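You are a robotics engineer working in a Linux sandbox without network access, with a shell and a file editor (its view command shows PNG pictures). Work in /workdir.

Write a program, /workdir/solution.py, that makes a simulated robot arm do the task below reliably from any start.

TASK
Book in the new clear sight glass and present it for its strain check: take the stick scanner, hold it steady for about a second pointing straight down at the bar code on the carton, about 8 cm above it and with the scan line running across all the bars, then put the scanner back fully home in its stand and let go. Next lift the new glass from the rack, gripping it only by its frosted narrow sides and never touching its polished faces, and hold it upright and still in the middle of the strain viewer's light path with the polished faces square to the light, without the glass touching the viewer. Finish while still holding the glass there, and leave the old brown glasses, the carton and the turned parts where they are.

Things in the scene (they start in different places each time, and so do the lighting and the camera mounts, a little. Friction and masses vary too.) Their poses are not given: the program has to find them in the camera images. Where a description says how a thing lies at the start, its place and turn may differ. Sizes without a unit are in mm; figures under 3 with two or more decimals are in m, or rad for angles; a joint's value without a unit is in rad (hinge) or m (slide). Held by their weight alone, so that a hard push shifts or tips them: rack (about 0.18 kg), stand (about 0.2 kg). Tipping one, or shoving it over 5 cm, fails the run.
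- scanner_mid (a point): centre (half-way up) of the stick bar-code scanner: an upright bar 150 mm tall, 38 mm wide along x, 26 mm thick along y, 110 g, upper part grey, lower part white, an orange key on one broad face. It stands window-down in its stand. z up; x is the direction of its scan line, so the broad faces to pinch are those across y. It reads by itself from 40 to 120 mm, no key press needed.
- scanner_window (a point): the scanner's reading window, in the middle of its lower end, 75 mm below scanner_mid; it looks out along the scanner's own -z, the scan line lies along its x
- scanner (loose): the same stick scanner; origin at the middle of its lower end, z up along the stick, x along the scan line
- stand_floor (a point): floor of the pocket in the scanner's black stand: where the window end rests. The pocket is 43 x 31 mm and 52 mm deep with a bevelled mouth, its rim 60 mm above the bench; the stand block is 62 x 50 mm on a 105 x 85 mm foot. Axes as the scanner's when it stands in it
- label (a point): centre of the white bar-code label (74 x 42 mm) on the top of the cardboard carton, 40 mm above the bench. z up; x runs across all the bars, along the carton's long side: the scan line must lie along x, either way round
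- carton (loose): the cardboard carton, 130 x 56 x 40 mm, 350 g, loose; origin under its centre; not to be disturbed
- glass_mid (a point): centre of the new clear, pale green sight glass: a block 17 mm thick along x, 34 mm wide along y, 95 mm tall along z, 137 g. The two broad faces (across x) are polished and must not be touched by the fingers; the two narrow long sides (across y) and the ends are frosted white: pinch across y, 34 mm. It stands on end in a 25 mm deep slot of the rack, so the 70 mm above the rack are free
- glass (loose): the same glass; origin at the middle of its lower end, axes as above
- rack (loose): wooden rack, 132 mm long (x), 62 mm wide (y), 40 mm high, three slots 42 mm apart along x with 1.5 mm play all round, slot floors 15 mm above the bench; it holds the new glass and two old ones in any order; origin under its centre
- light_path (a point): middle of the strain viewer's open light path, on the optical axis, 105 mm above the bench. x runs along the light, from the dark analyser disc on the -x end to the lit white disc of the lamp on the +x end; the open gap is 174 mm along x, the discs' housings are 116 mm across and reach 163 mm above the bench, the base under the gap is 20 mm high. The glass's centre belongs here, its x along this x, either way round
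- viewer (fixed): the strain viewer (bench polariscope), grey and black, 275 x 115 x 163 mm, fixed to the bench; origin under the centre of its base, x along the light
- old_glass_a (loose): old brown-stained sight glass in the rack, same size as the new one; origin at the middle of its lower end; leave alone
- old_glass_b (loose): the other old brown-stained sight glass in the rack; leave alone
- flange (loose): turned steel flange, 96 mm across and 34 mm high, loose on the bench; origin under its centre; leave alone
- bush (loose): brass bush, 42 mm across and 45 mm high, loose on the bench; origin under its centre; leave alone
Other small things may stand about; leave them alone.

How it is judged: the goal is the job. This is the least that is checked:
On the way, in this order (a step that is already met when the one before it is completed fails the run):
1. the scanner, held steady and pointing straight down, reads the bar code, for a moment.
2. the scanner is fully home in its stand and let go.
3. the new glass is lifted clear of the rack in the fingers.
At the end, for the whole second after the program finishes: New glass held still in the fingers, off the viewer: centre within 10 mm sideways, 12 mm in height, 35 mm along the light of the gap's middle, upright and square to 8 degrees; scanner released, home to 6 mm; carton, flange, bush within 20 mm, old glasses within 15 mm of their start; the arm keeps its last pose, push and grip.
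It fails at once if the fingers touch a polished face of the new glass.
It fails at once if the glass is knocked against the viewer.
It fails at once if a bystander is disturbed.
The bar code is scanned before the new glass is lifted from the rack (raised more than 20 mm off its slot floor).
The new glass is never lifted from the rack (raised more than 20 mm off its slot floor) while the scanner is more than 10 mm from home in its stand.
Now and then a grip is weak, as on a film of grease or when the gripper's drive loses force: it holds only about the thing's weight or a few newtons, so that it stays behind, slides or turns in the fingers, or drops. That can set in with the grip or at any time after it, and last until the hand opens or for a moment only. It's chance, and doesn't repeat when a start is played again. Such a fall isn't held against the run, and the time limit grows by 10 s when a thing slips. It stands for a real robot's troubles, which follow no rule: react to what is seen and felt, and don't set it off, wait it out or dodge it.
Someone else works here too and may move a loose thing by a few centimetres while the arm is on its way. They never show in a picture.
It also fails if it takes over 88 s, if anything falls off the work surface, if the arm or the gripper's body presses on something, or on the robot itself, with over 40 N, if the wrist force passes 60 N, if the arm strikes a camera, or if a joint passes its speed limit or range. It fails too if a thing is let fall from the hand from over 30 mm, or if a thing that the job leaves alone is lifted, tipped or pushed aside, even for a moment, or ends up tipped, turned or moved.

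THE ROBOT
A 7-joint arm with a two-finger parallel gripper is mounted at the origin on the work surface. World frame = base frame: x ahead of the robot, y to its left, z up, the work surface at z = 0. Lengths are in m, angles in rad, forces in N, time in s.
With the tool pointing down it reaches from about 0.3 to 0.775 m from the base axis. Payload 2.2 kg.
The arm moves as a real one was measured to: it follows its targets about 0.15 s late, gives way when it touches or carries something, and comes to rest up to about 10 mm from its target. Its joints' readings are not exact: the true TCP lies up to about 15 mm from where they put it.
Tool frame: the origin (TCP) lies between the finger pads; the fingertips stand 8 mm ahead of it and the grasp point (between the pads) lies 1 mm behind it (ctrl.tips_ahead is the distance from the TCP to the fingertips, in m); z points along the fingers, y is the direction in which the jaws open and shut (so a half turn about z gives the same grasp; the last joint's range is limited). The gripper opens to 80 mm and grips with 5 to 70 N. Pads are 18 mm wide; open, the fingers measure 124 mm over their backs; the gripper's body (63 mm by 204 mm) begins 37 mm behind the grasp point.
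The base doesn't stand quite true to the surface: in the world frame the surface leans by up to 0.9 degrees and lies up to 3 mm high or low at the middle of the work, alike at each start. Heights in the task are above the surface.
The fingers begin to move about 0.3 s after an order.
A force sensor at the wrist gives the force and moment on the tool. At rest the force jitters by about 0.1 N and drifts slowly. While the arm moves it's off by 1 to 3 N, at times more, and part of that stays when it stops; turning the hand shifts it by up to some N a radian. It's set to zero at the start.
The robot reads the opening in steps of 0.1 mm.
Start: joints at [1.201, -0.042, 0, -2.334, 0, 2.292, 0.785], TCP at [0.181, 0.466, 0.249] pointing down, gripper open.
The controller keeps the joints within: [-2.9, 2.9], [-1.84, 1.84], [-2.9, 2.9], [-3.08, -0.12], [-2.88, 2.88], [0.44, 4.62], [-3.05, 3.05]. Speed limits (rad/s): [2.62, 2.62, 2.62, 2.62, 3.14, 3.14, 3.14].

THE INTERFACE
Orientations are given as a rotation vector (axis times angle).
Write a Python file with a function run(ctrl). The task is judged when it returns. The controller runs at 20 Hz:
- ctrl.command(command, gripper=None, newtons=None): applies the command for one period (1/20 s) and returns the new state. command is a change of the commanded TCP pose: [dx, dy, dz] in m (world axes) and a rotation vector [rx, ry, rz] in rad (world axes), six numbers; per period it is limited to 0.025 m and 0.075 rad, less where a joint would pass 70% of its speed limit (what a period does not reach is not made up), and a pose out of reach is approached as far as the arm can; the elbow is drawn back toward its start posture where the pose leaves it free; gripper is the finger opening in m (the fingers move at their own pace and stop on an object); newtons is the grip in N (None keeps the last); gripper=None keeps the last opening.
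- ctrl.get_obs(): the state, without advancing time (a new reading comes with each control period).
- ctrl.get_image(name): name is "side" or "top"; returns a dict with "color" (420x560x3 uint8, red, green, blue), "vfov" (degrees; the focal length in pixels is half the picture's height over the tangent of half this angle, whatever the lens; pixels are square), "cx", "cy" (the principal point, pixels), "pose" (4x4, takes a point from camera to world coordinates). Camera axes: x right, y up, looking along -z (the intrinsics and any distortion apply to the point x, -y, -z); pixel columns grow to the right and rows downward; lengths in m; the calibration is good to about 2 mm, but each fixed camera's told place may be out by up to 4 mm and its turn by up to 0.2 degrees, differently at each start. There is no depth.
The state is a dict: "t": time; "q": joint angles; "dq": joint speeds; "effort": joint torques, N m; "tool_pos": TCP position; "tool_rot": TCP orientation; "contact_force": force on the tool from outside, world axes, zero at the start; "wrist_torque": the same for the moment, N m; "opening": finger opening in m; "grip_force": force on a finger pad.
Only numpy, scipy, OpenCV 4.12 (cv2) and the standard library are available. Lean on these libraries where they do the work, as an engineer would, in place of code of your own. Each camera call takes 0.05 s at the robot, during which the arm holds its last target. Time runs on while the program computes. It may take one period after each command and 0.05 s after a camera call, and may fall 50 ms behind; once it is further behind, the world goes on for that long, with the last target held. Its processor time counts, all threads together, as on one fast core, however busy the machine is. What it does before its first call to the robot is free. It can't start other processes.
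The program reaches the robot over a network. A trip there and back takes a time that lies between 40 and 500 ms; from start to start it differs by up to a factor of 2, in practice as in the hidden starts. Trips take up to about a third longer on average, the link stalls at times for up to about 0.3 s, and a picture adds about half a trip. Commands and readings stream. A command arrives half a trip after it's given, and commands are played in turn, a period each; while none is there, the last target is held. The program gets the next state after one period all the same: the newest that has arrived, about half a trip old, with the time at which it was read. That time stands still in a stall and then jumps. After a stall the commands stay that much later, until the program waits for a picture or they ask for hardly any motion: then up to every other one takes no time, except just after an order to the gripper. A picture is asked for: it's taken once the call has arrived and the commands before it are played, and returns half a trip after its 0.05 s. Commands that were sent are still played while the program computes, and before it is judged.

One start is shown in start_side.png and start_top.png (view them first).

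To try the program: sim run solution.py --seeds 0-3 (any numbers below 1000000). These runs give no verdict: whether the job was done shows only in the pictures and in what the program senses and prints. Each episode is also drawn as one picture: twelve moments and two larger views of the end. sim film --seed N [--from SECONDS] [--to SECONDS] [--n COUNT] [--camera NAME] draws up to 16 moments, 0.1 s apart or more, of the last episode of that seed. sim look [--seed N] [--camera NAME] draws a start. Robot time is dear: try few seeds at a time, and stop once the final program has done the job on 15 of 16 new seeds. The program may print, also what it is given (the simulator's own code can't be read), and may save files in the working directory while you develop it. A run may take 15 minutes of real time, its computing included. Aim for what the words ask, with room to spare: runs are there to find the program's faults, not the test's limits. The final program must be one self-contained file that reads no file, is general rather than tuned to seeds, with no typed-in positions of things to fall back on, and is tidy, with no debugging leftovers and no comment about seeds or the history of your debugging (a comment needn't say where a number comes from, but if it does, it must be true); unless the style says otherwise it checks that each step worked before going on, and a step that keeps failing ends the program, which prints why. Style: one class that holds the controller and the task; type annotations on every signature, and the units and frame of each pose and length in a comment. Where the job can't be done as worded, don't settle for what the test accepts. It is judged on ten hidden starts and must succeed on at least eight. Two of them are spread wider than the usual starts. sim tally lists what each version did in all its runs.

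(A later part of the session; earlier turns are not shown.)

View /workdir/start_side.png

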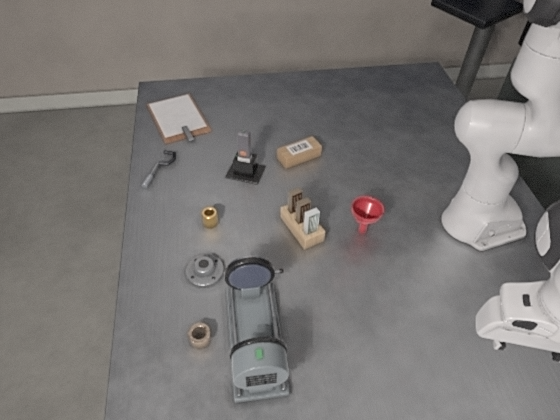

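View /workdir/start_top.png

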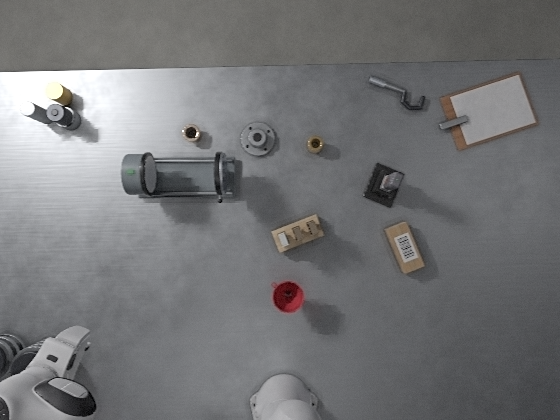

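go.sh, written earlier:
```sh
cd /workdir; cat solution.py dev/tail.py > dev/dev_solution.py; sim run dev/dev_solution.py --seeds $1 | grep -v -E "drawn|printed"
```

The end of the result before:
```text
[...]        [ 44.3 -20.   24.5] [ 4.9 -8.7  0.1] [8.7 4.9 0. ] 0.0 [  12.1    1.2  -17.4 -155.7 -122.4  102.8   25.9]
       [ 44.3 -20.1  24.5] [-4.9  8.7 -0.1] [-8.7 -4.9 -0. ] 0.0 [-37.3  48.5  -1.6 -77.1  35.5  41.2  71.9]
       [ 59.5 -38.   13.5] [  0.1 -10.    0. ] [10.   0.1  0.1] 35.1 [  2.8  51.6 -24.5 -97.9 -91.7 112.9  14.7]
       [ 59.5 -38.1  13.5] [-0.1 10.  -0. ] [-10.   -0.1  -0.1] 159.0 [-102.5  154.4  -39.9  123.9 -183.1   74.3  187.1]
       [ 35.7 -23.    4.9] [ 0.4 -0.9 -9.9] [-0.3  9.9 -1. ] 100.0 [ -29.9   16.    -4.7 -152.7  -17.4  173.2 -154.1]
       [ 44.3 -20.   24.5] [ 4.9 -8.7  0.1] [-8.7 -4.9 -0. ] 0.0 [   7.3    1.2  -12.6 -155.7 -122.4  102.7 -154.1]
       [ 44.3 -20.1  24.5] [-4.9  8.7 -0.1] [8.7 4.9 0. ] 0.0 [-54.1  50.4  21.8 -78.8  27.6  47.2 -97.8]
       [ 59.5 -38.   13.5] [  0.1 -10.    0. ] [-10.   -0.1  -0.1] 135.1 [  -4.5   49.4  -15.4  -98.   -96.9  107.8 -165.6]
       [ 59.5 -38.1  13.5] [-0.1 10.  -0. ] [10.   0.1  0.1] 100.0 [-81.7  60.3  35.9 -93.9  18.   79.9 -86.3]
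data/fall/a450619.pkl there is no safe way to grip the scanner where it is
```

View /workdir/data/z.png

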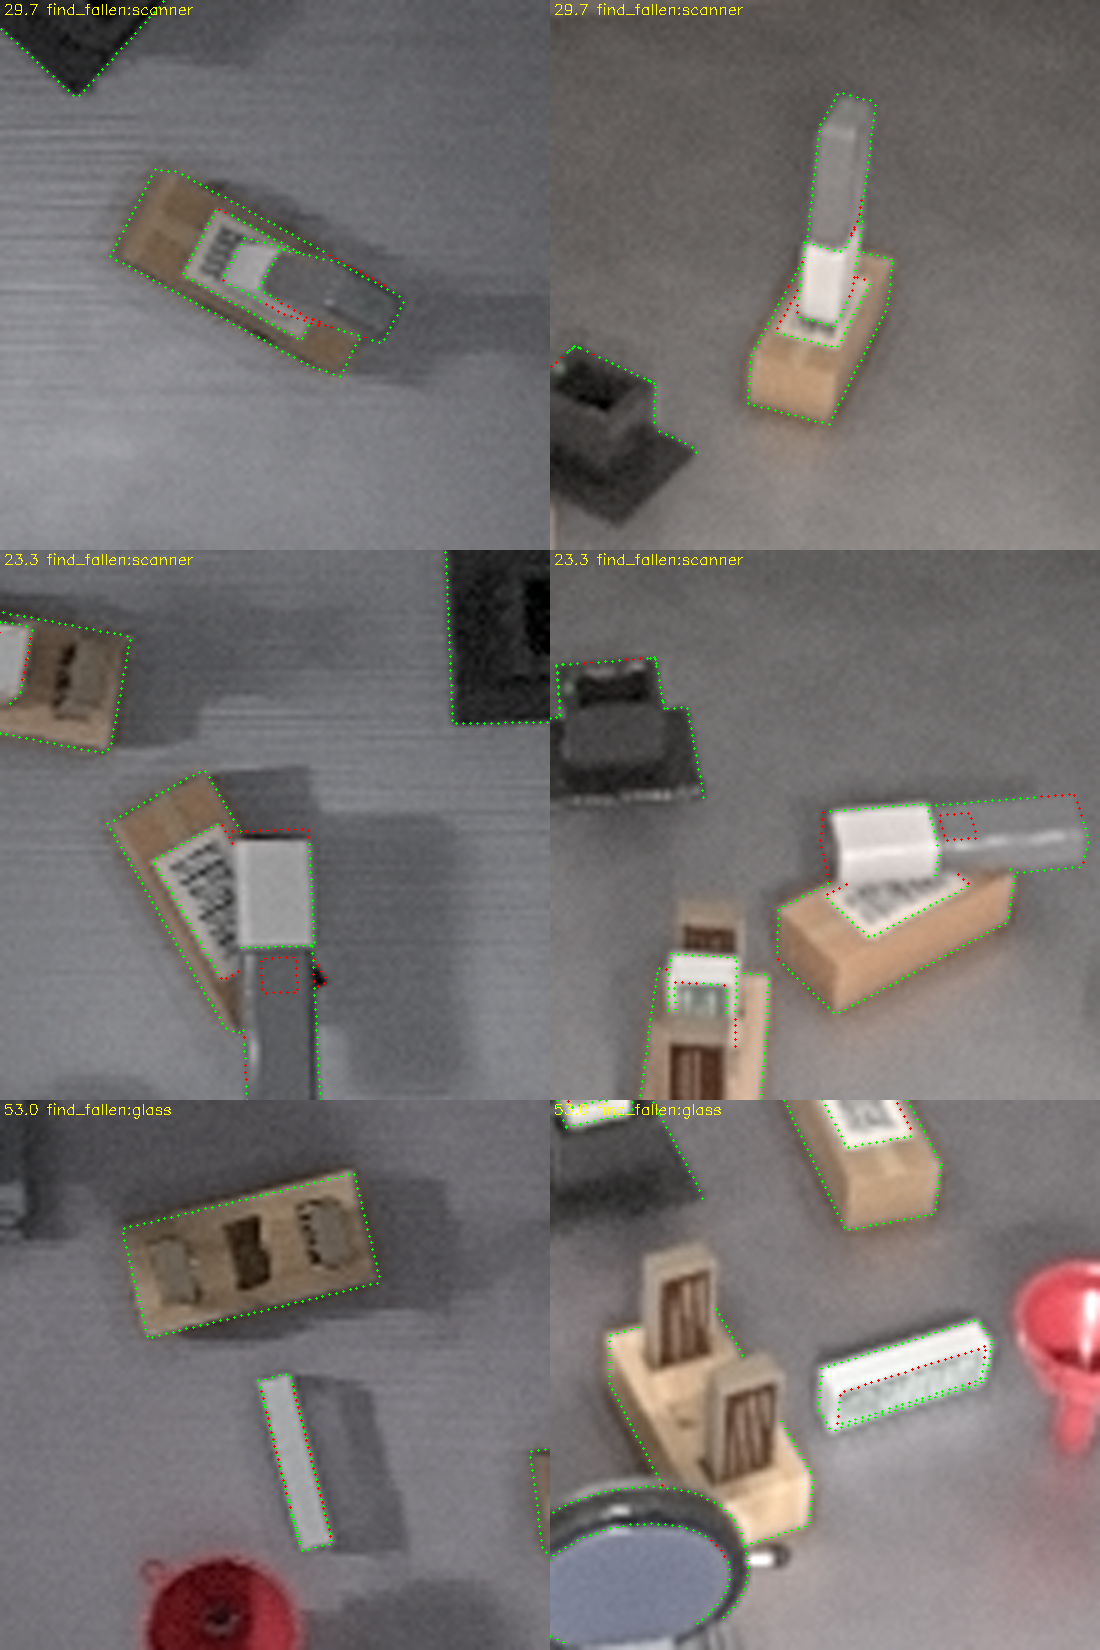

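```bash
cd /workdir && cat -n solution.py | sed -n 1,480p
```

```bash
cd /workdir && cat -n solution.py | sed -n 481,1000p
```

```bash
cd /workdir && cat dev/fall.py dev/tail.py dev/go.sh dev/faults.txt dev/summ.py; sim tally
```

```text
     1	"""Book in a sight glass: scan the carton, put the scanner home, present the glass in the strain viewer.
     2	
     3	Things and the hand are found by fitting simple solids to edges in the two cameras. One Kalman filter holds
     4	the poses of the things, the cameras' errors, the bench's lean and the joints' offsets, so that hand and
     5	things are measured in the same frame.
     6	
     7	Units: m, rad, N, s, and px in pictures. A pose is a 4x4 matrix that takes points from a body's frame to the
     8	world frame, unless another parent frame is named. Body frames are those of the task description.
     9	"""
    10	from __future__ import annotations
    11	
    12	from itertools import product
    13	from typing import Any, Callable, Sequence
    14	
    15	import cv2
    16	import numpy as np
    17	from scipy.ndimage import map_coordinates
    18	from scipy.spatial import ConvexHull
    19	from scipy.spatial.transform import Rotation
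    20	
    21	Array = np.ndarray
    22	Record = dict[str, Any]
    23	Scene = dict[str, tuple[str, Array]]  # body name -> (model name, world pose)
    24	Cue = tuple[int, int]  # picture channel, and whether it is higher (1), lower (-1) or either (0) inside an outline
    25	
    26	DEG = np.pi / 180
    27	PERIOD = 0.05  # s
    28	
    29	
    30	# ---------------------------------------------------------------- geometry
    31	
    32	def pose(xyz: Sequence[float] = (0, 0, 0), rotvec: Sequence[float] = (0, 0, 0)) -> Array:
    33	    """Pose from a translation (m) and a rotation vector (rad), both in the parent frame."""
    34	    frame = np.eye(4)
    35	    frame[:3, :3] = cv2.Rodrigues(np.array(rotvec, float))[0]
    36	    frame[:3, 3] = xyz
    37	    return frame
    38	
    39	
    40	def planar(place: Sequence[float]) -> Array:
    41	    """Pose from x, y (m) and yaw (rad) in the parent frame."""
    42	    return pose((place[0], place[1], 0), (0, 0, place[2]))
    43	
    44	
    45	def apply(frame: Array, points: Array) -> Array:
    46	    """Points (m) taken from a body's frame to its parent's."""
    47	    return points @ frame[:3, :3].T + frame[:3, 3]
    48	
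    49	
    50	def difference(goal: Array, start: Array) -> Array:
    51	    """Translation (m) and rotation vector (rad), in world axes, that lead from one pose to another."""
    52	    return np.r_[goal[:3, 3] - start[:3, 3], Rotation.from_matrix(goal[:3, :3] @ start[:3, :3].T).as_rotvec()]
    53	
    54	
    55	def displaced(start: Array, change: Array) -> Array:
    56	    """A pose shifted (m) and turned about its own origin (rad), in world axes."""
    57	    frame = pose(start[:3, 3] + change[:3], change[3:])
    58	    frame[:3, :3] = frame[:3, :3] @ start[:3, :3]
    59	    return frame
    60	
    61	
    62	def raised(frame: Array, height: float) -> Array:
    63	    """A pose shifted along world z (m)."""
    64	    return pose((0, 0, height)) @ frame
    65	
    66	
    67	def grid(radius: float, step: float) -> Array:
    68	    """Square grid of 2-D offsets about zero, in the unit of the arguments."""
    69	    ticks = np.arange(-round(radius / step), round(radius / step) + 1) * step
    70	    return np.stack(np.meshgrid(ticks, ticks), -1).reshape(-1, 2)
    71	
    72	
    73	# Modified Denavit-Hartenberg rows of the arm: a (m), d (m), alpha (quarter turns).
    74	DH = ((0, .333, 0), (0, 0, -1), (0, .316, 1), (.0825, 0, 1), (-.0825, .384, -1), (0, 0, 1), (.088, 0, 1))
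    75	LINKS = [pose((a, 0, 0), (alpha * np.pi / 2, 0, 0)) @ pose((0, 0, d)) for a, d, alpha in DH]
    76	TOOL = pose((0, 0, .2112), (0, 0, -np.pi / 4))  # TCP in link 7's frame
    77	JOINT_RANGE = np.array([(-2.9, 2.9), (-1.84, 1.84), (-2.9, 2.9), (-3.08, -.35), (-2.88, 2.88), (.44, 4.62),
    78	                        (-3.05, 3.05)])  # rad; the elbow is kept short of full stretch
    79	HALF_TURN = pose(rotvec=(0, 0, np.pi))
    80	DOWN = pose(rotvec=(np.pi, 0, 0))  # a tool that points down, in an upright frame
    81	
    82	
    83	def arm_frames(joints: Array) -> list[Array]:
    84	    """World poses of links 1 to 7 and of the TCP for the joint angles (rad)."""
    85	    frames = [np.eye(4)]
    86	    for link, angle in zip(LINKS, joints):
    87	        frames.append(frames[-1] @ link @ pose(rotvec=(0, 0, angle)))
    88	    return frames[1:] + [frames[-1] @ TOOL]
    89	
    90	
    91	def jacobian(frames: list[Array]) -> Array:
    92	    """TCP velocity (m/s, rad/s, world axes) per joint speed (rad/s), from the frames of `arm_frames`."""
    93	    links = np.array(frames[:7])
    94	    return np.vstack([np.cross(links[:, :3, 2], frames[7][:3, 3] - links[:, :3, 3]).T, links[:, :3, 2].T])
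    95	
    96	
    97	def rehearse(joints: Array, goal: Array, posture: Array) -> tuple[Array, bool]:
    98	    """Joint angles (rad) after a straight move to a TCP pose, and whether it stays within reach and range."""
    99	    frames = arm_frames(joints)
   100	    start, path, possible = frames[7], difference(goal, frames[7]), True
   101	    for share in np.minimum(np.arange(1, 12) / 8, 1):
   102	        to_tool = jacobian(frames)
   103	        to_joints = to_tool.T @ np.linalg.inv(to_tool @ to_tool.T + 1e-4 * np.eye(6))
   104	        joints = joints + to_joints @ difference(displaced(start, path * share), frames[7])
   105	        joints += .12 * (np.eye(7) - to_joints @ to_tool) @ (posture - joints)
   106	        frames = arm_frames(joints)
   107	        possible &= bool(((joints > JOINT_RANGE[:, 0] + .12) & (joints < JOINT_RANGE[:, 1] - .12)).all())
   108	    return joints, possible and np.linalg.norm(difference(goal, frames[7])) < .01
   109	
   110	
   111	def joint_cost(start: Array, end: Array) -> float:
   112	    """The joints' travel (rad), plus a share for ending with the last joint far from its middle."""
   113	    return float(np.linalg.norm(end - start) + .7 * abs(end[6]))
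   114	
   115	
   116	# How the arm yields and sticks, fitted to recorded moves.
   117	JOINT_STIFFNESS = np.array([55., 45, 49, 32, 35, 24, 11])  # N m/rad
   118	TOOL_STIFFNESS = np.repeat([570, 12.5], 3)  # N/m, N m/rad
   119	FRICTION = np.array([1.2, 1.35, .7, .65, .88, 1.15, .37])  # N m
   120	TORQUE_BIAS = np.array([-.85, -1.15, -.6, .9, -.15, .05, -.04])  # N m
   121	ELBOW_RATE = .4  # 1/s, at which the controller draws the elbow back to its start posture
   122	
   123	
   124	# ---------------------------------------------------------------- models (m, in each body's own frame)
   125	
   126	BRIGHTNESS, WARMTH, GREENNESS, LEVEL = range(4)  # picture channels; steps are judged against the local level
   127	LIGHT, DARK, EITHER = (BRIGHTNESS, 1), (BRIGHTNESS, -1), (BRIGHTNESS, 0)
   128	WARM, COOL, GREEN = (WARMTH, 1), (WARMTH, -1), (GREENNESS, 1)
   129	
   130	
   131	def box(size: Sequence[float], bottom: float = 0.0, x: float = 0.0, y: float = 0.0) -> Array:
   132	    """Corners (m, body frame) of a box whose lower face is centred on (x, y, bottom)."""
   133	    return np.array([(i, j, k) for i in (-.5, .5) for j in (-.5, .5) for k in (0, 1)]) * size + (x, y, bottom)
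   134	
   135	
   136	def drum(centre: Sequence[float], axis: Sequence[float], radius: float, length: float) -> Array:
   137	    """Rim points (m, body frame) of a cylinder that runs from a centre along an axis."""
   138	    turn = np.linspace(0, 2 * np.pi, 28, endpoint=False)
   139	    rim = np.array([(radius * np.cos(a), radius * np.sin(a), z) for z in (0, length) for a in turn])
   140	    return Rotation.align_vectors([axis], [(0, 0, 1)])[0].apply(rim) + centre
   141	
   142	
   143	def mirrored(points: Sequence[Sequence[float]]) -> Array:
   144	    """Points (m, body frame) together with their mirror images across x = 0."""
   145	    return np.vstack([points, np.multiply(points, (-1, 1, 1))])
   146	
   147	
   148	def solid(corners: Array, *cues: Cue, shade: str = "", span: tuple[float, float] = (-np.inf, np.inf),
   149	          glints: bool = False) -> Record:
   150	    """A convex part. Its outline shows the cues where its z (m, body frame) lies within the span.
   151	
   152	    A part without cues only hides others. No edge shows between parts of the same shade. The near
   153	    edge of a part that glints is not trusted in the side camera.
   154	    """
   155	    planes = np.unique(ConvexHull(corners).equations.round(5), axis=0)
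   156	    return dict(corners=corners, planes=planes, cues=cues, shade=shade, span=span, glints=glints)
   157	
   158	
   159	LIGHT_AXIS = .105  # m above the bench
   160	ALONG_X = (1, 0, 0)
   161	SWITCH = (.122, 0, .162)  # m, the viewer's green switch; the viewer's frame lies under the gap's middle
   162	MODELS = {
   163	    "stand": [solid(box((.105, .085, .0045)), DARK, shade="black", glints=True),
   164	              *(solid(box((.062, .007, .060), y=y), DARK, shade="black") for y in (-.0215, .0215)),
   165	              *(solid(box((.007, .050, .060), x=x), DARK, shade="black") for x in (-.0275, .0275))],
   166	    "scanner": [solid(box((.038, .026, .061)), LIGHT),
   167	                solid(box((.036, .024, .089), .061), EITHER),
   168	                *(solid(box((.018, .002, .018), .067, y=y), WARM) for y in (-.012, .012))],
   169	    "carton": [solid(box((.130, .056, .040)), WARM),
   170	               solid(box((.074, .042, .0004), .040), LIGHT, COOL)],
   171	    "rack": [solid(box((.132, .062, .040)), WARM)],
   172	    "glass": [solid(box((.017, .034, .095)), LIGHT),
   173	              *(solid(box((.0003, .027, .088), .0035, x), GREEN) for x in (-.0085, .0085))],
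   174	    "old": [solid(box((.017, .034, .095)))],
   175	    "viewer": [solid(drum((-.101, 0, LIGHT_AXIS), ALONG_X, .056, .014), DARK, span=(.07, 1)),
   176	               solid(drum((-.087, 0, LIGHT_AXIS), ALONG_X, .047, .0005), COOL, span=(.07, 1)),
   177	               solid(drum((.0888, 0, LIGHT_AXIS), ALONG_X, .048, .0005), LIGHT),
   178	               solid(drum((.0893, 0, LIGHT_AXIS), ALONG_X, .0565, .0092), DARK, span=(.07, 1)),
   179	               solid(drum((.0985, 0, LIGHT_AXIS), ALONG_X, .054, .05)),
   180	               solid(box((.275, .115, .020), x=.013)),
   181	               solid(box((.019, .012, .001), SWITCH[2], SWITCH[0]), GREEN)],
   182	    # The gripper's body in the tool frame, one finger from its pad, and the wrist's dark cap in link 6's frame.
   183	    "hand": [solid(mirrored([(.0173, .0909, -.0388), (.0167, .1003, -.0468), (.0209, .0977, -.0847),
   184	                             (.0160, .0900, -.0980), (.0165, -.0938, -.0386), (.0156, -.1003, -.0479),
   185	                             (.0178, -.0965, -.0849), (.0160, -.0900, -.0980)]),
   186	                   LIGHT, shade="white", span=(-.08, 1)),
   187	             solid(drum((0, 0, -.26), (0, 0, 1), .042, .15))],
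   188	    "finger": [solid(mirrored([(.0087, .0081, .0048), (.0078, .0124, .0106), (.0119, .0269, -.0360),
   189	                               (.0093, .0120, -.0368)]), LIGHT, shade="white"),
   190	               solid(box((.0162, .0078, .016), -.0087, y=.0039), DARK)],
   191	    "cap": [solid(drum((.0892, .071, .0015), (.197, 1, .049), .0343, .001), DARK)],
   192	}
   193	HAND = ("hand", "left finger", "right finger")
   194	OPEN = .075  # m between the pads
   195	# What must stay clear of obstacles (m, tool frame): the open fingers, and the box round the gripper's body.
   196	FINGER_POINTS = np.array([(x, side * (OPEN / 2 + y), z) for x in (-.009, .009) for side in (-1, 1)
   197	                          for y, z in ((0, .008), (.013, .008), (.022, -.02))])
   198	BODY_POINTS = np.array([(x, y, z) for x in np.linspace(-.0315, .0315, 5) for y in np.linspace(-.102, .102, 15)
   199	                        for z in (-.038, -.065, -.095, -.13)])
   200	
   201	
   202	# ---------------------------------------------------------------- pictures
   203	
   204	EDGE_WIDTH = np.array([1.0, 2.0, 2.0])  # px from an edge at which each channel is read; colour is blurred
   205	EDGE_STEP = np.array([.16, .16, .05])  # a clear step in each channel, as a share of the brightness
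   206	FEW_SAMPLES = 30  # an outline with fewer visible samples says little
   207	
   208	
   209	def make_view(name: str, image: Record, obs: Record) -> Record:
   210	    """A picture as a stack of channels, with its camera (z ahead, y down) and the arm's state."""
   211	    red, green, blue = cv2.split(image["color"].astype(np.float32))
   212	    grey = blurred(.299 * red + .587 * green + .114 * blue, .6)
   213	    channels = np.stack([grey, red - blue, green - (red + blue) / 2, blurred(grey, 1) + 10])
   214	    return dict(name=name, obs=obs, channels=channels, focal=grey.shape[0] / 2 / np.tan(image["vfov"] * DEG / 2),
   215	                centre=np.array([image["cx"], image["cy"]]), pose=image["pose"] @ np.diag([1., -1, -1, 1]))
   216	
   217	
   218	def project(view: Record, camera: Array, points: Array) -> Array:
   219	    """Pixels of world points (m) for a camera pose."""
   220	    local = (points - camera[:3, 3]) @ camera[:3, :3]
   221	    return view["centre"] + view["focal"] * local[..., :2] / local[..., 2:]
   222	
   223	
   224	def read(view: Record, channel: Array | int, pixels: Array, shifts: Array) -> Array:
   225	    """Channel values (m, n) at n fractional pixels, for m shifts (px) given as (m, 1, 2) or (m, n, 2)."""
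   226	    channels = view["channels"]
   227	    column = shifts[..., 0] + np.float32(pixels[:, 0])
   228	    row = shifts[..., 1] + np.float32(pixels[:, 1])
   229	    row = row.clip(0, channels.shape[1] - 1) + np.float32(channel * channels.shape[1])
   230	    return cv2.remap(channels.reshape(-1, channels.shape[2]), column, row, cv2.INTER_LINEAR,
   231	                     borderMode=cv2.BORDER_REPLICATE)
   232	
   233	
   234	def depth_behind(part: Record, frame: Array, eye: Array, points: Array) -> Array:
   235	    """How far (m) behind each world point the eye's ray enters a part; negative in front, inf if it misses."""
   236	    rays = (points - eye) @ frame[:3, :3]
   237	    normals, offsets = part["planes"][:, :3], part["planes"][:, 3]
   238	    slope = rays @ normals.T + 1e-12
   239	    hit = -(normals @ ((eye - frame[:3, 3]) @ frame[:3, :3]) + offsets + 1e-4) / slope
   240	    enter = np.where(slope < 0, hit, -np.inf).max(1)
   241	    leave = np.where(slope > 0, hit, np.inf).min(1)
   242	    return np.where(enter < leave, (enter - 1) * np.linalg.norm(rays, axis=1), np.inf)
   243	
   244	
   245	def outline(view: Record, camera: Array, scene: Scene, wanted: Sequence[str]) -> Record:
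   246	    """Samples on the visible outlines of bodies: place (m, body frame), pixel, outward normal and cue."""
   247	    parts = [(name, part, frame, project(view, camera, apply(frame, part["corners"])))
   248	             for name, (model, frame) in scene.items() for part in MODELS[model]]
   249	    bounds = np.array([(corners.min(0), corners.max(0)) for *_, corners in parts])
   250	    size = np.array(view["channels"].shape[:0:-1])
   251	    rows = []
   252	    for index, (name, part, frame, corners) in enumerate(parts):
   253	        if name not in wanted or not part["cues"]:
   254	            continue
   255	        ring = cv2.convexHull(corners.astype(np.float32), returnPoints=False)[:, 0]
   256	        ring = np.append(ring, ring[0])
   257	        sides = np.diff(corners[ring], axis=0)
   258	        lengths = np.linalg.norm(sides, axis=1) + 1e-9
   259	        ends = np.cumsum(lengths)
   260	        along = np.arange(.7, ends[-1], 1.4)
   261	        side = np.searchsorted(ends, along)
   262	        rest = ((ends[side] - along) / lengths[side])[:, None]
   263	        local = part["corners"][ring[side]] * rest + part["corners"][ring[side + 1]] * (1 - rest)
   264	        normal = (sides / lengths[:, None])[side][:, ::-1] * (1, -1)
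   265	        world = apply(frame, local)
   266	        pixel = project(view, camera, world)
   267	        keep = (local[:, 2] > part["span"][0]) & (local[:, 2] < part["span"][1])
   268	        keep &= ((pixel > 4) & (pixel < size - 5)).all(1)
   269	        overlaps = ((bounds[:, 0] < bounds[index, 1]) & (bounds[:, 1] > bounds[index, 0])).all(1)
   270	        overlaps[index] = False
   271	        if part["glints"] and view["name"] == "side":
   272	            keep &= normal[:, 1] < .7
   273	        others = [parts[k][1:3] for k in np.flatnonzero(overlaps)]
   274	        if others:
   275	            depths = np.array([depth_behind(*other, camera[:3, 3], world) for other in others])
   276	            alike = np.array([part["shade"] != "" and part["shade"] == other["shade"] for other, _ in others])
   277	            keep &= depths.min(0) > np.where(alike[depths.argmin(0)], 1.0, -.002)
   278	        count = int(keep.sum())
   279	        rows += [dict(body=np.full(count, name), local=local[keep], pixel=pixel[keep], normal=normal[keep],
   280	                      channel=np.full(count, channel), sign=np.full(count, sign)) for channel, sign in part["cues"]]
   281	    return {key: np.concatenate([row[key] for row in rows]) for key in rows[0]}
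   282	
   283	
   284	def contrast(view: Record, edges: Record, shifts: Array) -> tuple[Array, Array]:
   285	    """The step across each outline sample for each shift (px): raw, and as a strength from -1 to 1."""
   286	    across = edges["normal"] * EDGE_WIDTH[edges["channel"], None]
   287	    channel, shifts = edges["channel"], np.float32(shifts)
   288	    step = read(view, channel, edges["pixel"] - across, shifts) - read(view, channel, edges["pixel"] + across, shifts)
   289	    step = np.where(edges["sign"] == 0, np.abs(step), step * np.float32(edges["sign"]))
   290	    level = read(view, LEVEL, edges["pixel"], shifts)
   291	    return step, np.tanh(step / level / np.float32(EDGE_STEP[channel]))
   292	
   293	
   294	def agreement(view: Record, edges: Record, shifts: Array) -> Array:
   295	    """How well an outline fits the picture, from -1 to 1, for each shift (px); less if little of it shows."""
   296	    if not len(edges["sign"]):
   297	        return np.zeros(len(shifts))
   298	    return contrast(view, edges, shifts[:, None])[1].sum(1) / max(len(edges["sign"]), FEW_SAMPLES)
   299	
   300	
   301	def match(view: Record, edges: Record, radius: float) -> Record:
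   302	    """Slide an outline by up to a radius (px) to its best fit, then find the edge next to each sample."""
   303	    shifts = grid(radius, 1.0)
   304	    shift = shifts[agreement(view, edges, shifts).argmax()]
   305	    offsets = np.arange(-7, 8) * .25
   306	    step, strength = contrast(view, edges, shift + offsets[:, None, None] * edges["normal"])
   307	    peak = step.argmax(0)
   308	    crest = np.maximum(step - .7 * step.max(0), 0) + 1e-9
   309	    found = offsets @ crest / crest.sum(0)
   310	    quality = np.where((peak > 0) & (peak < len(offsets) - 1), strength[peak, np.arange(len(peak))], 0).clip(0)
   311	    return dict(edges, view=view, seen=edges["pixel"] + shift + found[:, None] * edges["normal"],
   312	                weight=(quality / EDGE_WIDTH[edges["channel"]]) ** 2,
   313	                members={name: edges["body"] == name for name in np.unique(edges["body"])})
   314	
   315	
   316	def blurred(picture: Array, sigma: float) -> Array:
   317	    """Gaussian blur with a width in px."""
   318	    return cv2.GaussianBlur(picture, (0, 0), sigma)
   319	
   320	
   321	# ---------------------------------------------------------------- what is estimated and what is handled
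   322	
   323	# The filter's state and each part's prior spread (m, rad).
   324	SPREAD = {
   325	    "top": [.0025] * 3 + [.12 * DEG] * 3,  # error of the camera's told pose: shift, turn, world axes
   326	    "side": [.0025] * 3 + [.12 * DEG] * 3,
   327	    "bench": [.002, .5 * DEG, .5 * DEG],  # height at the middle of the work, lean about world x and y
   328	    "joints": [.5 * DEG] * 7,  # true angles less the readings
   329	    "play": [.0005] * 3 + [.1 * DEG] * 3,  # hand error that the joints leave unexplained, tool frame, per look
   330	    "stand": [.02, .02, .2],  # x, y, yaw on the bench
   331	    "rack": [.02, .02, .2],
   332	    "carton": [.02, .02, .2],
   333	    "viewer": [.02, .02, .2],
   334	    "scanner": [.001, .001, .0003, .3 * DEG, .3 * DEG, 1 * DEG],  # shift and turn from its mount, own frame
   335	    "glass": [.0007, .0007, .0003, .3 * DEG, .3 * DEG, 1 * DEG],
   336	}
   337	ENDS = np.cumsum([len(spread) for spread in SPREAD.values()])
   338	PART = {name: slice(end - len(spread), end) for (name, spread), end in zip(SPREAD.items(), ENDS)}
   339	GRIP_SPREAD = np.array([.0015, .0002, .002, .2 * DEG, 1 * DEG, .3 * DEG])  # a thing between the pads, tool frame
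   340	SLIP_SPREAD = np.array([.002, .0002, .005, .2 * DEG, 3 * DEG, .3 * DEG])  # the same after it has slipped
   341	FALL_SPREAD = np.repeat([.005, 5 * DEG], 3)  # a fallen thing, own frame
   342	WORK_MIDDLE = .5  # m along world x, about which the bench leans
   343	SLOT_PITCH = .042  # m along the rack's x
   344	
   345	# size: m along the thing's own axes; grip: m below its top; spins: rad about its z of the allowed pinches
   346	# (0 is across y); floor, rim: its holder's, m above the bench; carry: world z (m) that it is carried above;
   347	# weight: N.
   348	THINGS = {
   349	    "scanner": dict(holder="stand", size=(.038, .026, .150), grip=.025, spins=np.array([0, 180, 90, -90]) * DEG,
   350	                    floor=.008, rim=.060, carry=.135, weight=1.1),
   351	    "glass": dict(holder="rack", size=(.017, .034, .095), grip=.023, spins=np.array([0, 180]) * DEG,
   352	                  floor=.015, rim=.040, carry=.190, weight=1.35),
   353	}
   354	LOOSE = ("stand", "rack", "carton")
   355	SCAN_POSE = pose((0, 0, .040 + .080))  # the scanner in the carton's frame: 80 mm above the label
   356	CHECK_POSE = pose((0, 0, LIGHT_AXIS - .0475))  # the glass in the viewer's frame: its centre on the light axis
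   357	CLEAR_HEIGHT = .180  # m, world z above everything on the bench
   358	HOVER = .055  # m above a grip, where the hand is lined up
   359	GRIP_FORCE, TOP_FORCE = 40.0, 70.0  # N
   360	FAST, SLOW, CREEP = .30, .06, .03  # m/s, mean speeds
   361	TURN_RATE = .85  # rad/s, mean
   362	SEEN = .42  # least agreement of an outline that counts as found
   363	TRIES = 4
   364	
   365	
   366	class GripLost(Exception):
   367	    """The thing in hand is not, or no longer, held well enough to go on."""
   368	
   369	
   370	class SightGlassJob:
   371	    """Holds the controller, the estimate of the scene and the steps of the task."""
   372	
   373	    def __init__(self, ctrl: Any) -> None:
   374	        self.ctrl = ctrl
   375	        self.obs: Record = ctrl.get_obs()
   376	        self.state = np.zeros(ENDS[-1])
   377	        self.covariance = np.diag(np.concatenate(list(SPREAD.values())) ** 2)
   378	        self.slot = 0  # the new glass's slot: -1, 0 or 1 along the rack's x
   379	        self.mounts: dict[str, tuple[str, Array]] = {}  # thing -> (parent, its pose in the parent's frame)
   380	        self.first_top: Record = {}  # the top view of the start
   381	        self.side_eye = np.zeros(3)  # world position (m) of the side camera
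   382	        self.home_fit: dict[str, float] = {}  # agreement of each thing in its holder, seen from the side
   383	        self.parked = pose(self.obs["tool_pos"], self.obs["tool_rot"])  # TCP pose that is out of the cameras' way
   384	        self.posture = self.obs["q"].copy()  # start joint angles (rad)
   385	        self.sent = self.parked.copy()  # commanded TCP pose, as the robot reads it
   386	        self.goal = self.parked.copy()  # wanted true TCP pose
   387	        self.trim = np.zeros(7)  # integral action, as joint torques (N m)
   388	        self.target = "scanner"  # the thing being worked on
   389	        self.held: str | None = None
   390	        self.width = 0.0  # m across the held thing
   391	        self.force = GRIP_FORCE  # N ordered from the fingers
   392	        self.shifted = False  # the held thing was seen to slip
   393	        self.scanned = False
   394	
   395	    def note(self, text: str) -> None:
   396	        """Print an event with its time."""
   397	        print(f"{self.obs['t']:.1f} s: {text}")
   398	
   399	    # ------------------------------------------------------------ the estimate
   400	
   401	    def camera(self, view: Record, state: Array) -> Array:
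   402	        """World pose of a view's camera."""
   403	        return displaced(view["pose"], state[PART[view["name"]]])
   404	
   405	    def bench(self, state: Array) -> Array:
   406	        """World pose of the bench's surface."""
   407	        height, roll, pitch = state[PART["bench"]]
   408	        return pose((WORK_MIDDLE, 0, height), (roll, pitch, 0)) @ pose((-WORK_MIDDLE, 0, 0))
   409	
   410	    def scene(self, state: Array, obs: Record) -> Scene:
   411	        """Every modelled body with its world pose."""
   412	        bench = self.bench(state)
   413	        scene = {name: (name, bench @ planar(state[PART[name]])) for name in (*LOOSE, "viewer")}
   414	        for slot in {-1, 0, 1} - {self.slot}:
   415	            scene[f"old {slot}"] = "old", scene["rack"][1] @ pose((SLOT_PITCH * slot, 0, THINGS["glass"]["floor"]))
   416	        links = arm_frames(obs["q"] + state[PART["joints"]])
   417	        hand = links[7] @ pose(*state[PART["play"]].reshape(2, 3))
   418	        jaw = pose((0, obs["opening"] / 2, 0))
   419	        scene.update({"hand": ("hand", hand), "cap": ("cap", hand @ np.linalg.inv(links[7]) @ links[5]),
   420	                      "left finger": ("finger", hand @ jaw), "right finger": ("finger", hand @ HALF_TURN @ jaw)})
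   421	        for name, (parent, mount) in self.mounts.items():
   422	            error = pose(*state[PART[name]].reshape(2, 3))
   423	            base = np.eye(4) if parent == "world" else scene[parent][1]
   424	            scene[name] = name, base @ (error @ mount if parent == "hand" else mount @ error)
   425	        return scene
   426	
   427	    def where(self, name: str) -> Array:
   428	        """World pose of a body now."""
   429	        return self.scene(self.state, self.obs)[name][1]
   430	
   431	    def with_contents(self, name: str) -> list[str]:
   432	        """A body and what stands in it."""
   433	        return [name] + [thing for thing, (parent, _) in self.mounts.items() if parent == name]
   434	
   435	    def seat(self, thing: str) -> Array:
   436	        """Pose of a thing that is home, in its holder's frame."""
   437	        return pose((SLOT_PITCH * self.slot if thing == "glass" else 0, 0, THINGS[thing]["floor"]))
   438	
   439	    def restart(self, name: str, value: Array | float, spread: Sequence[float]) -> None:
   440	        """Forget what is known of a part of the state and give it a new value and spread (m, rad)."""
   441	        part = PART[name]
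   442	        self.state[part] = value
   443	        self.covariance[part, :] = self.covariance[:, part] = 0
   444	        self.covariance[part, part] = np.diag(np.square(spread))
   445	
   446	    def mount(self, thing: str, parent: str, frame: Array, spread: Sequence[float]) -> None:
   447	        """From now on a thing moves with a parent, at a pose in the parent's frame."""
   448	        self.mounts[thing] = parent, frame
   449	        self.restart(thing, 0, spread)
   450	
   451	    def mount_home(self, thing: str) -> None:
   452	        """From now on a thing is taken to stand in its holder."""
   453	        self.mount(thing, THINGS[thing]["holder"], self.seat(thing), SPREAD[thing])
   454	
   455	    def edges(self, view: Record, wanted: Sequence[str]) -> Record:
   456	        """The expected outlines of bodies in a view."""
   457	        return outline(view, self.camera(view, self.state), self.scene(self.state, view["obs"]), wanted)
   458	
   459	    def fit_of(self, view: Record, wanted: Sequence[str]) -> float:
   460	        """Agreement of the bodies' expected outlines with a view."""
   461	        return float(agreement(view, self.edges(view, wanted), grid(.5, .5)).max())
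   462	
   463	    def residuals(self, state: Array, matches: list[Record]) -> Array:
   464	        """Distance (px) of each outline sample from the edge found for it."""
   465	        scene = self.scene(state, matches[0]["view"]["obs"])
   466	        distances = []
   467	        for found in matches:
   468	            world = np.empty_like(found["local"])
   469	            for name, members in found["members"].items():
   470	                world[members] = apply(scene[name][1], found["local"][members])
   471	            pixels = project(found["view"], self.camera(found["view"], state), world)
   472	            distances.append(((pixels - found["seen"]) * found["normal"]).sum(1))
   473	        return np.concatenate(distances)
   474	
   475	    def refine(self, sightings: list[tuple[Record, Sequence[str], float]], rounds: int = 3,
   476	               known: Sequence[str] = ()) -> None:
   477	        """Robust iterated Kalman update from (view, bodies, search radius in px) taken at one arm pose.
   478	
   479	        Known bodies count for less: they were seen from the same angle before, with the same errors.
   480	        """
```

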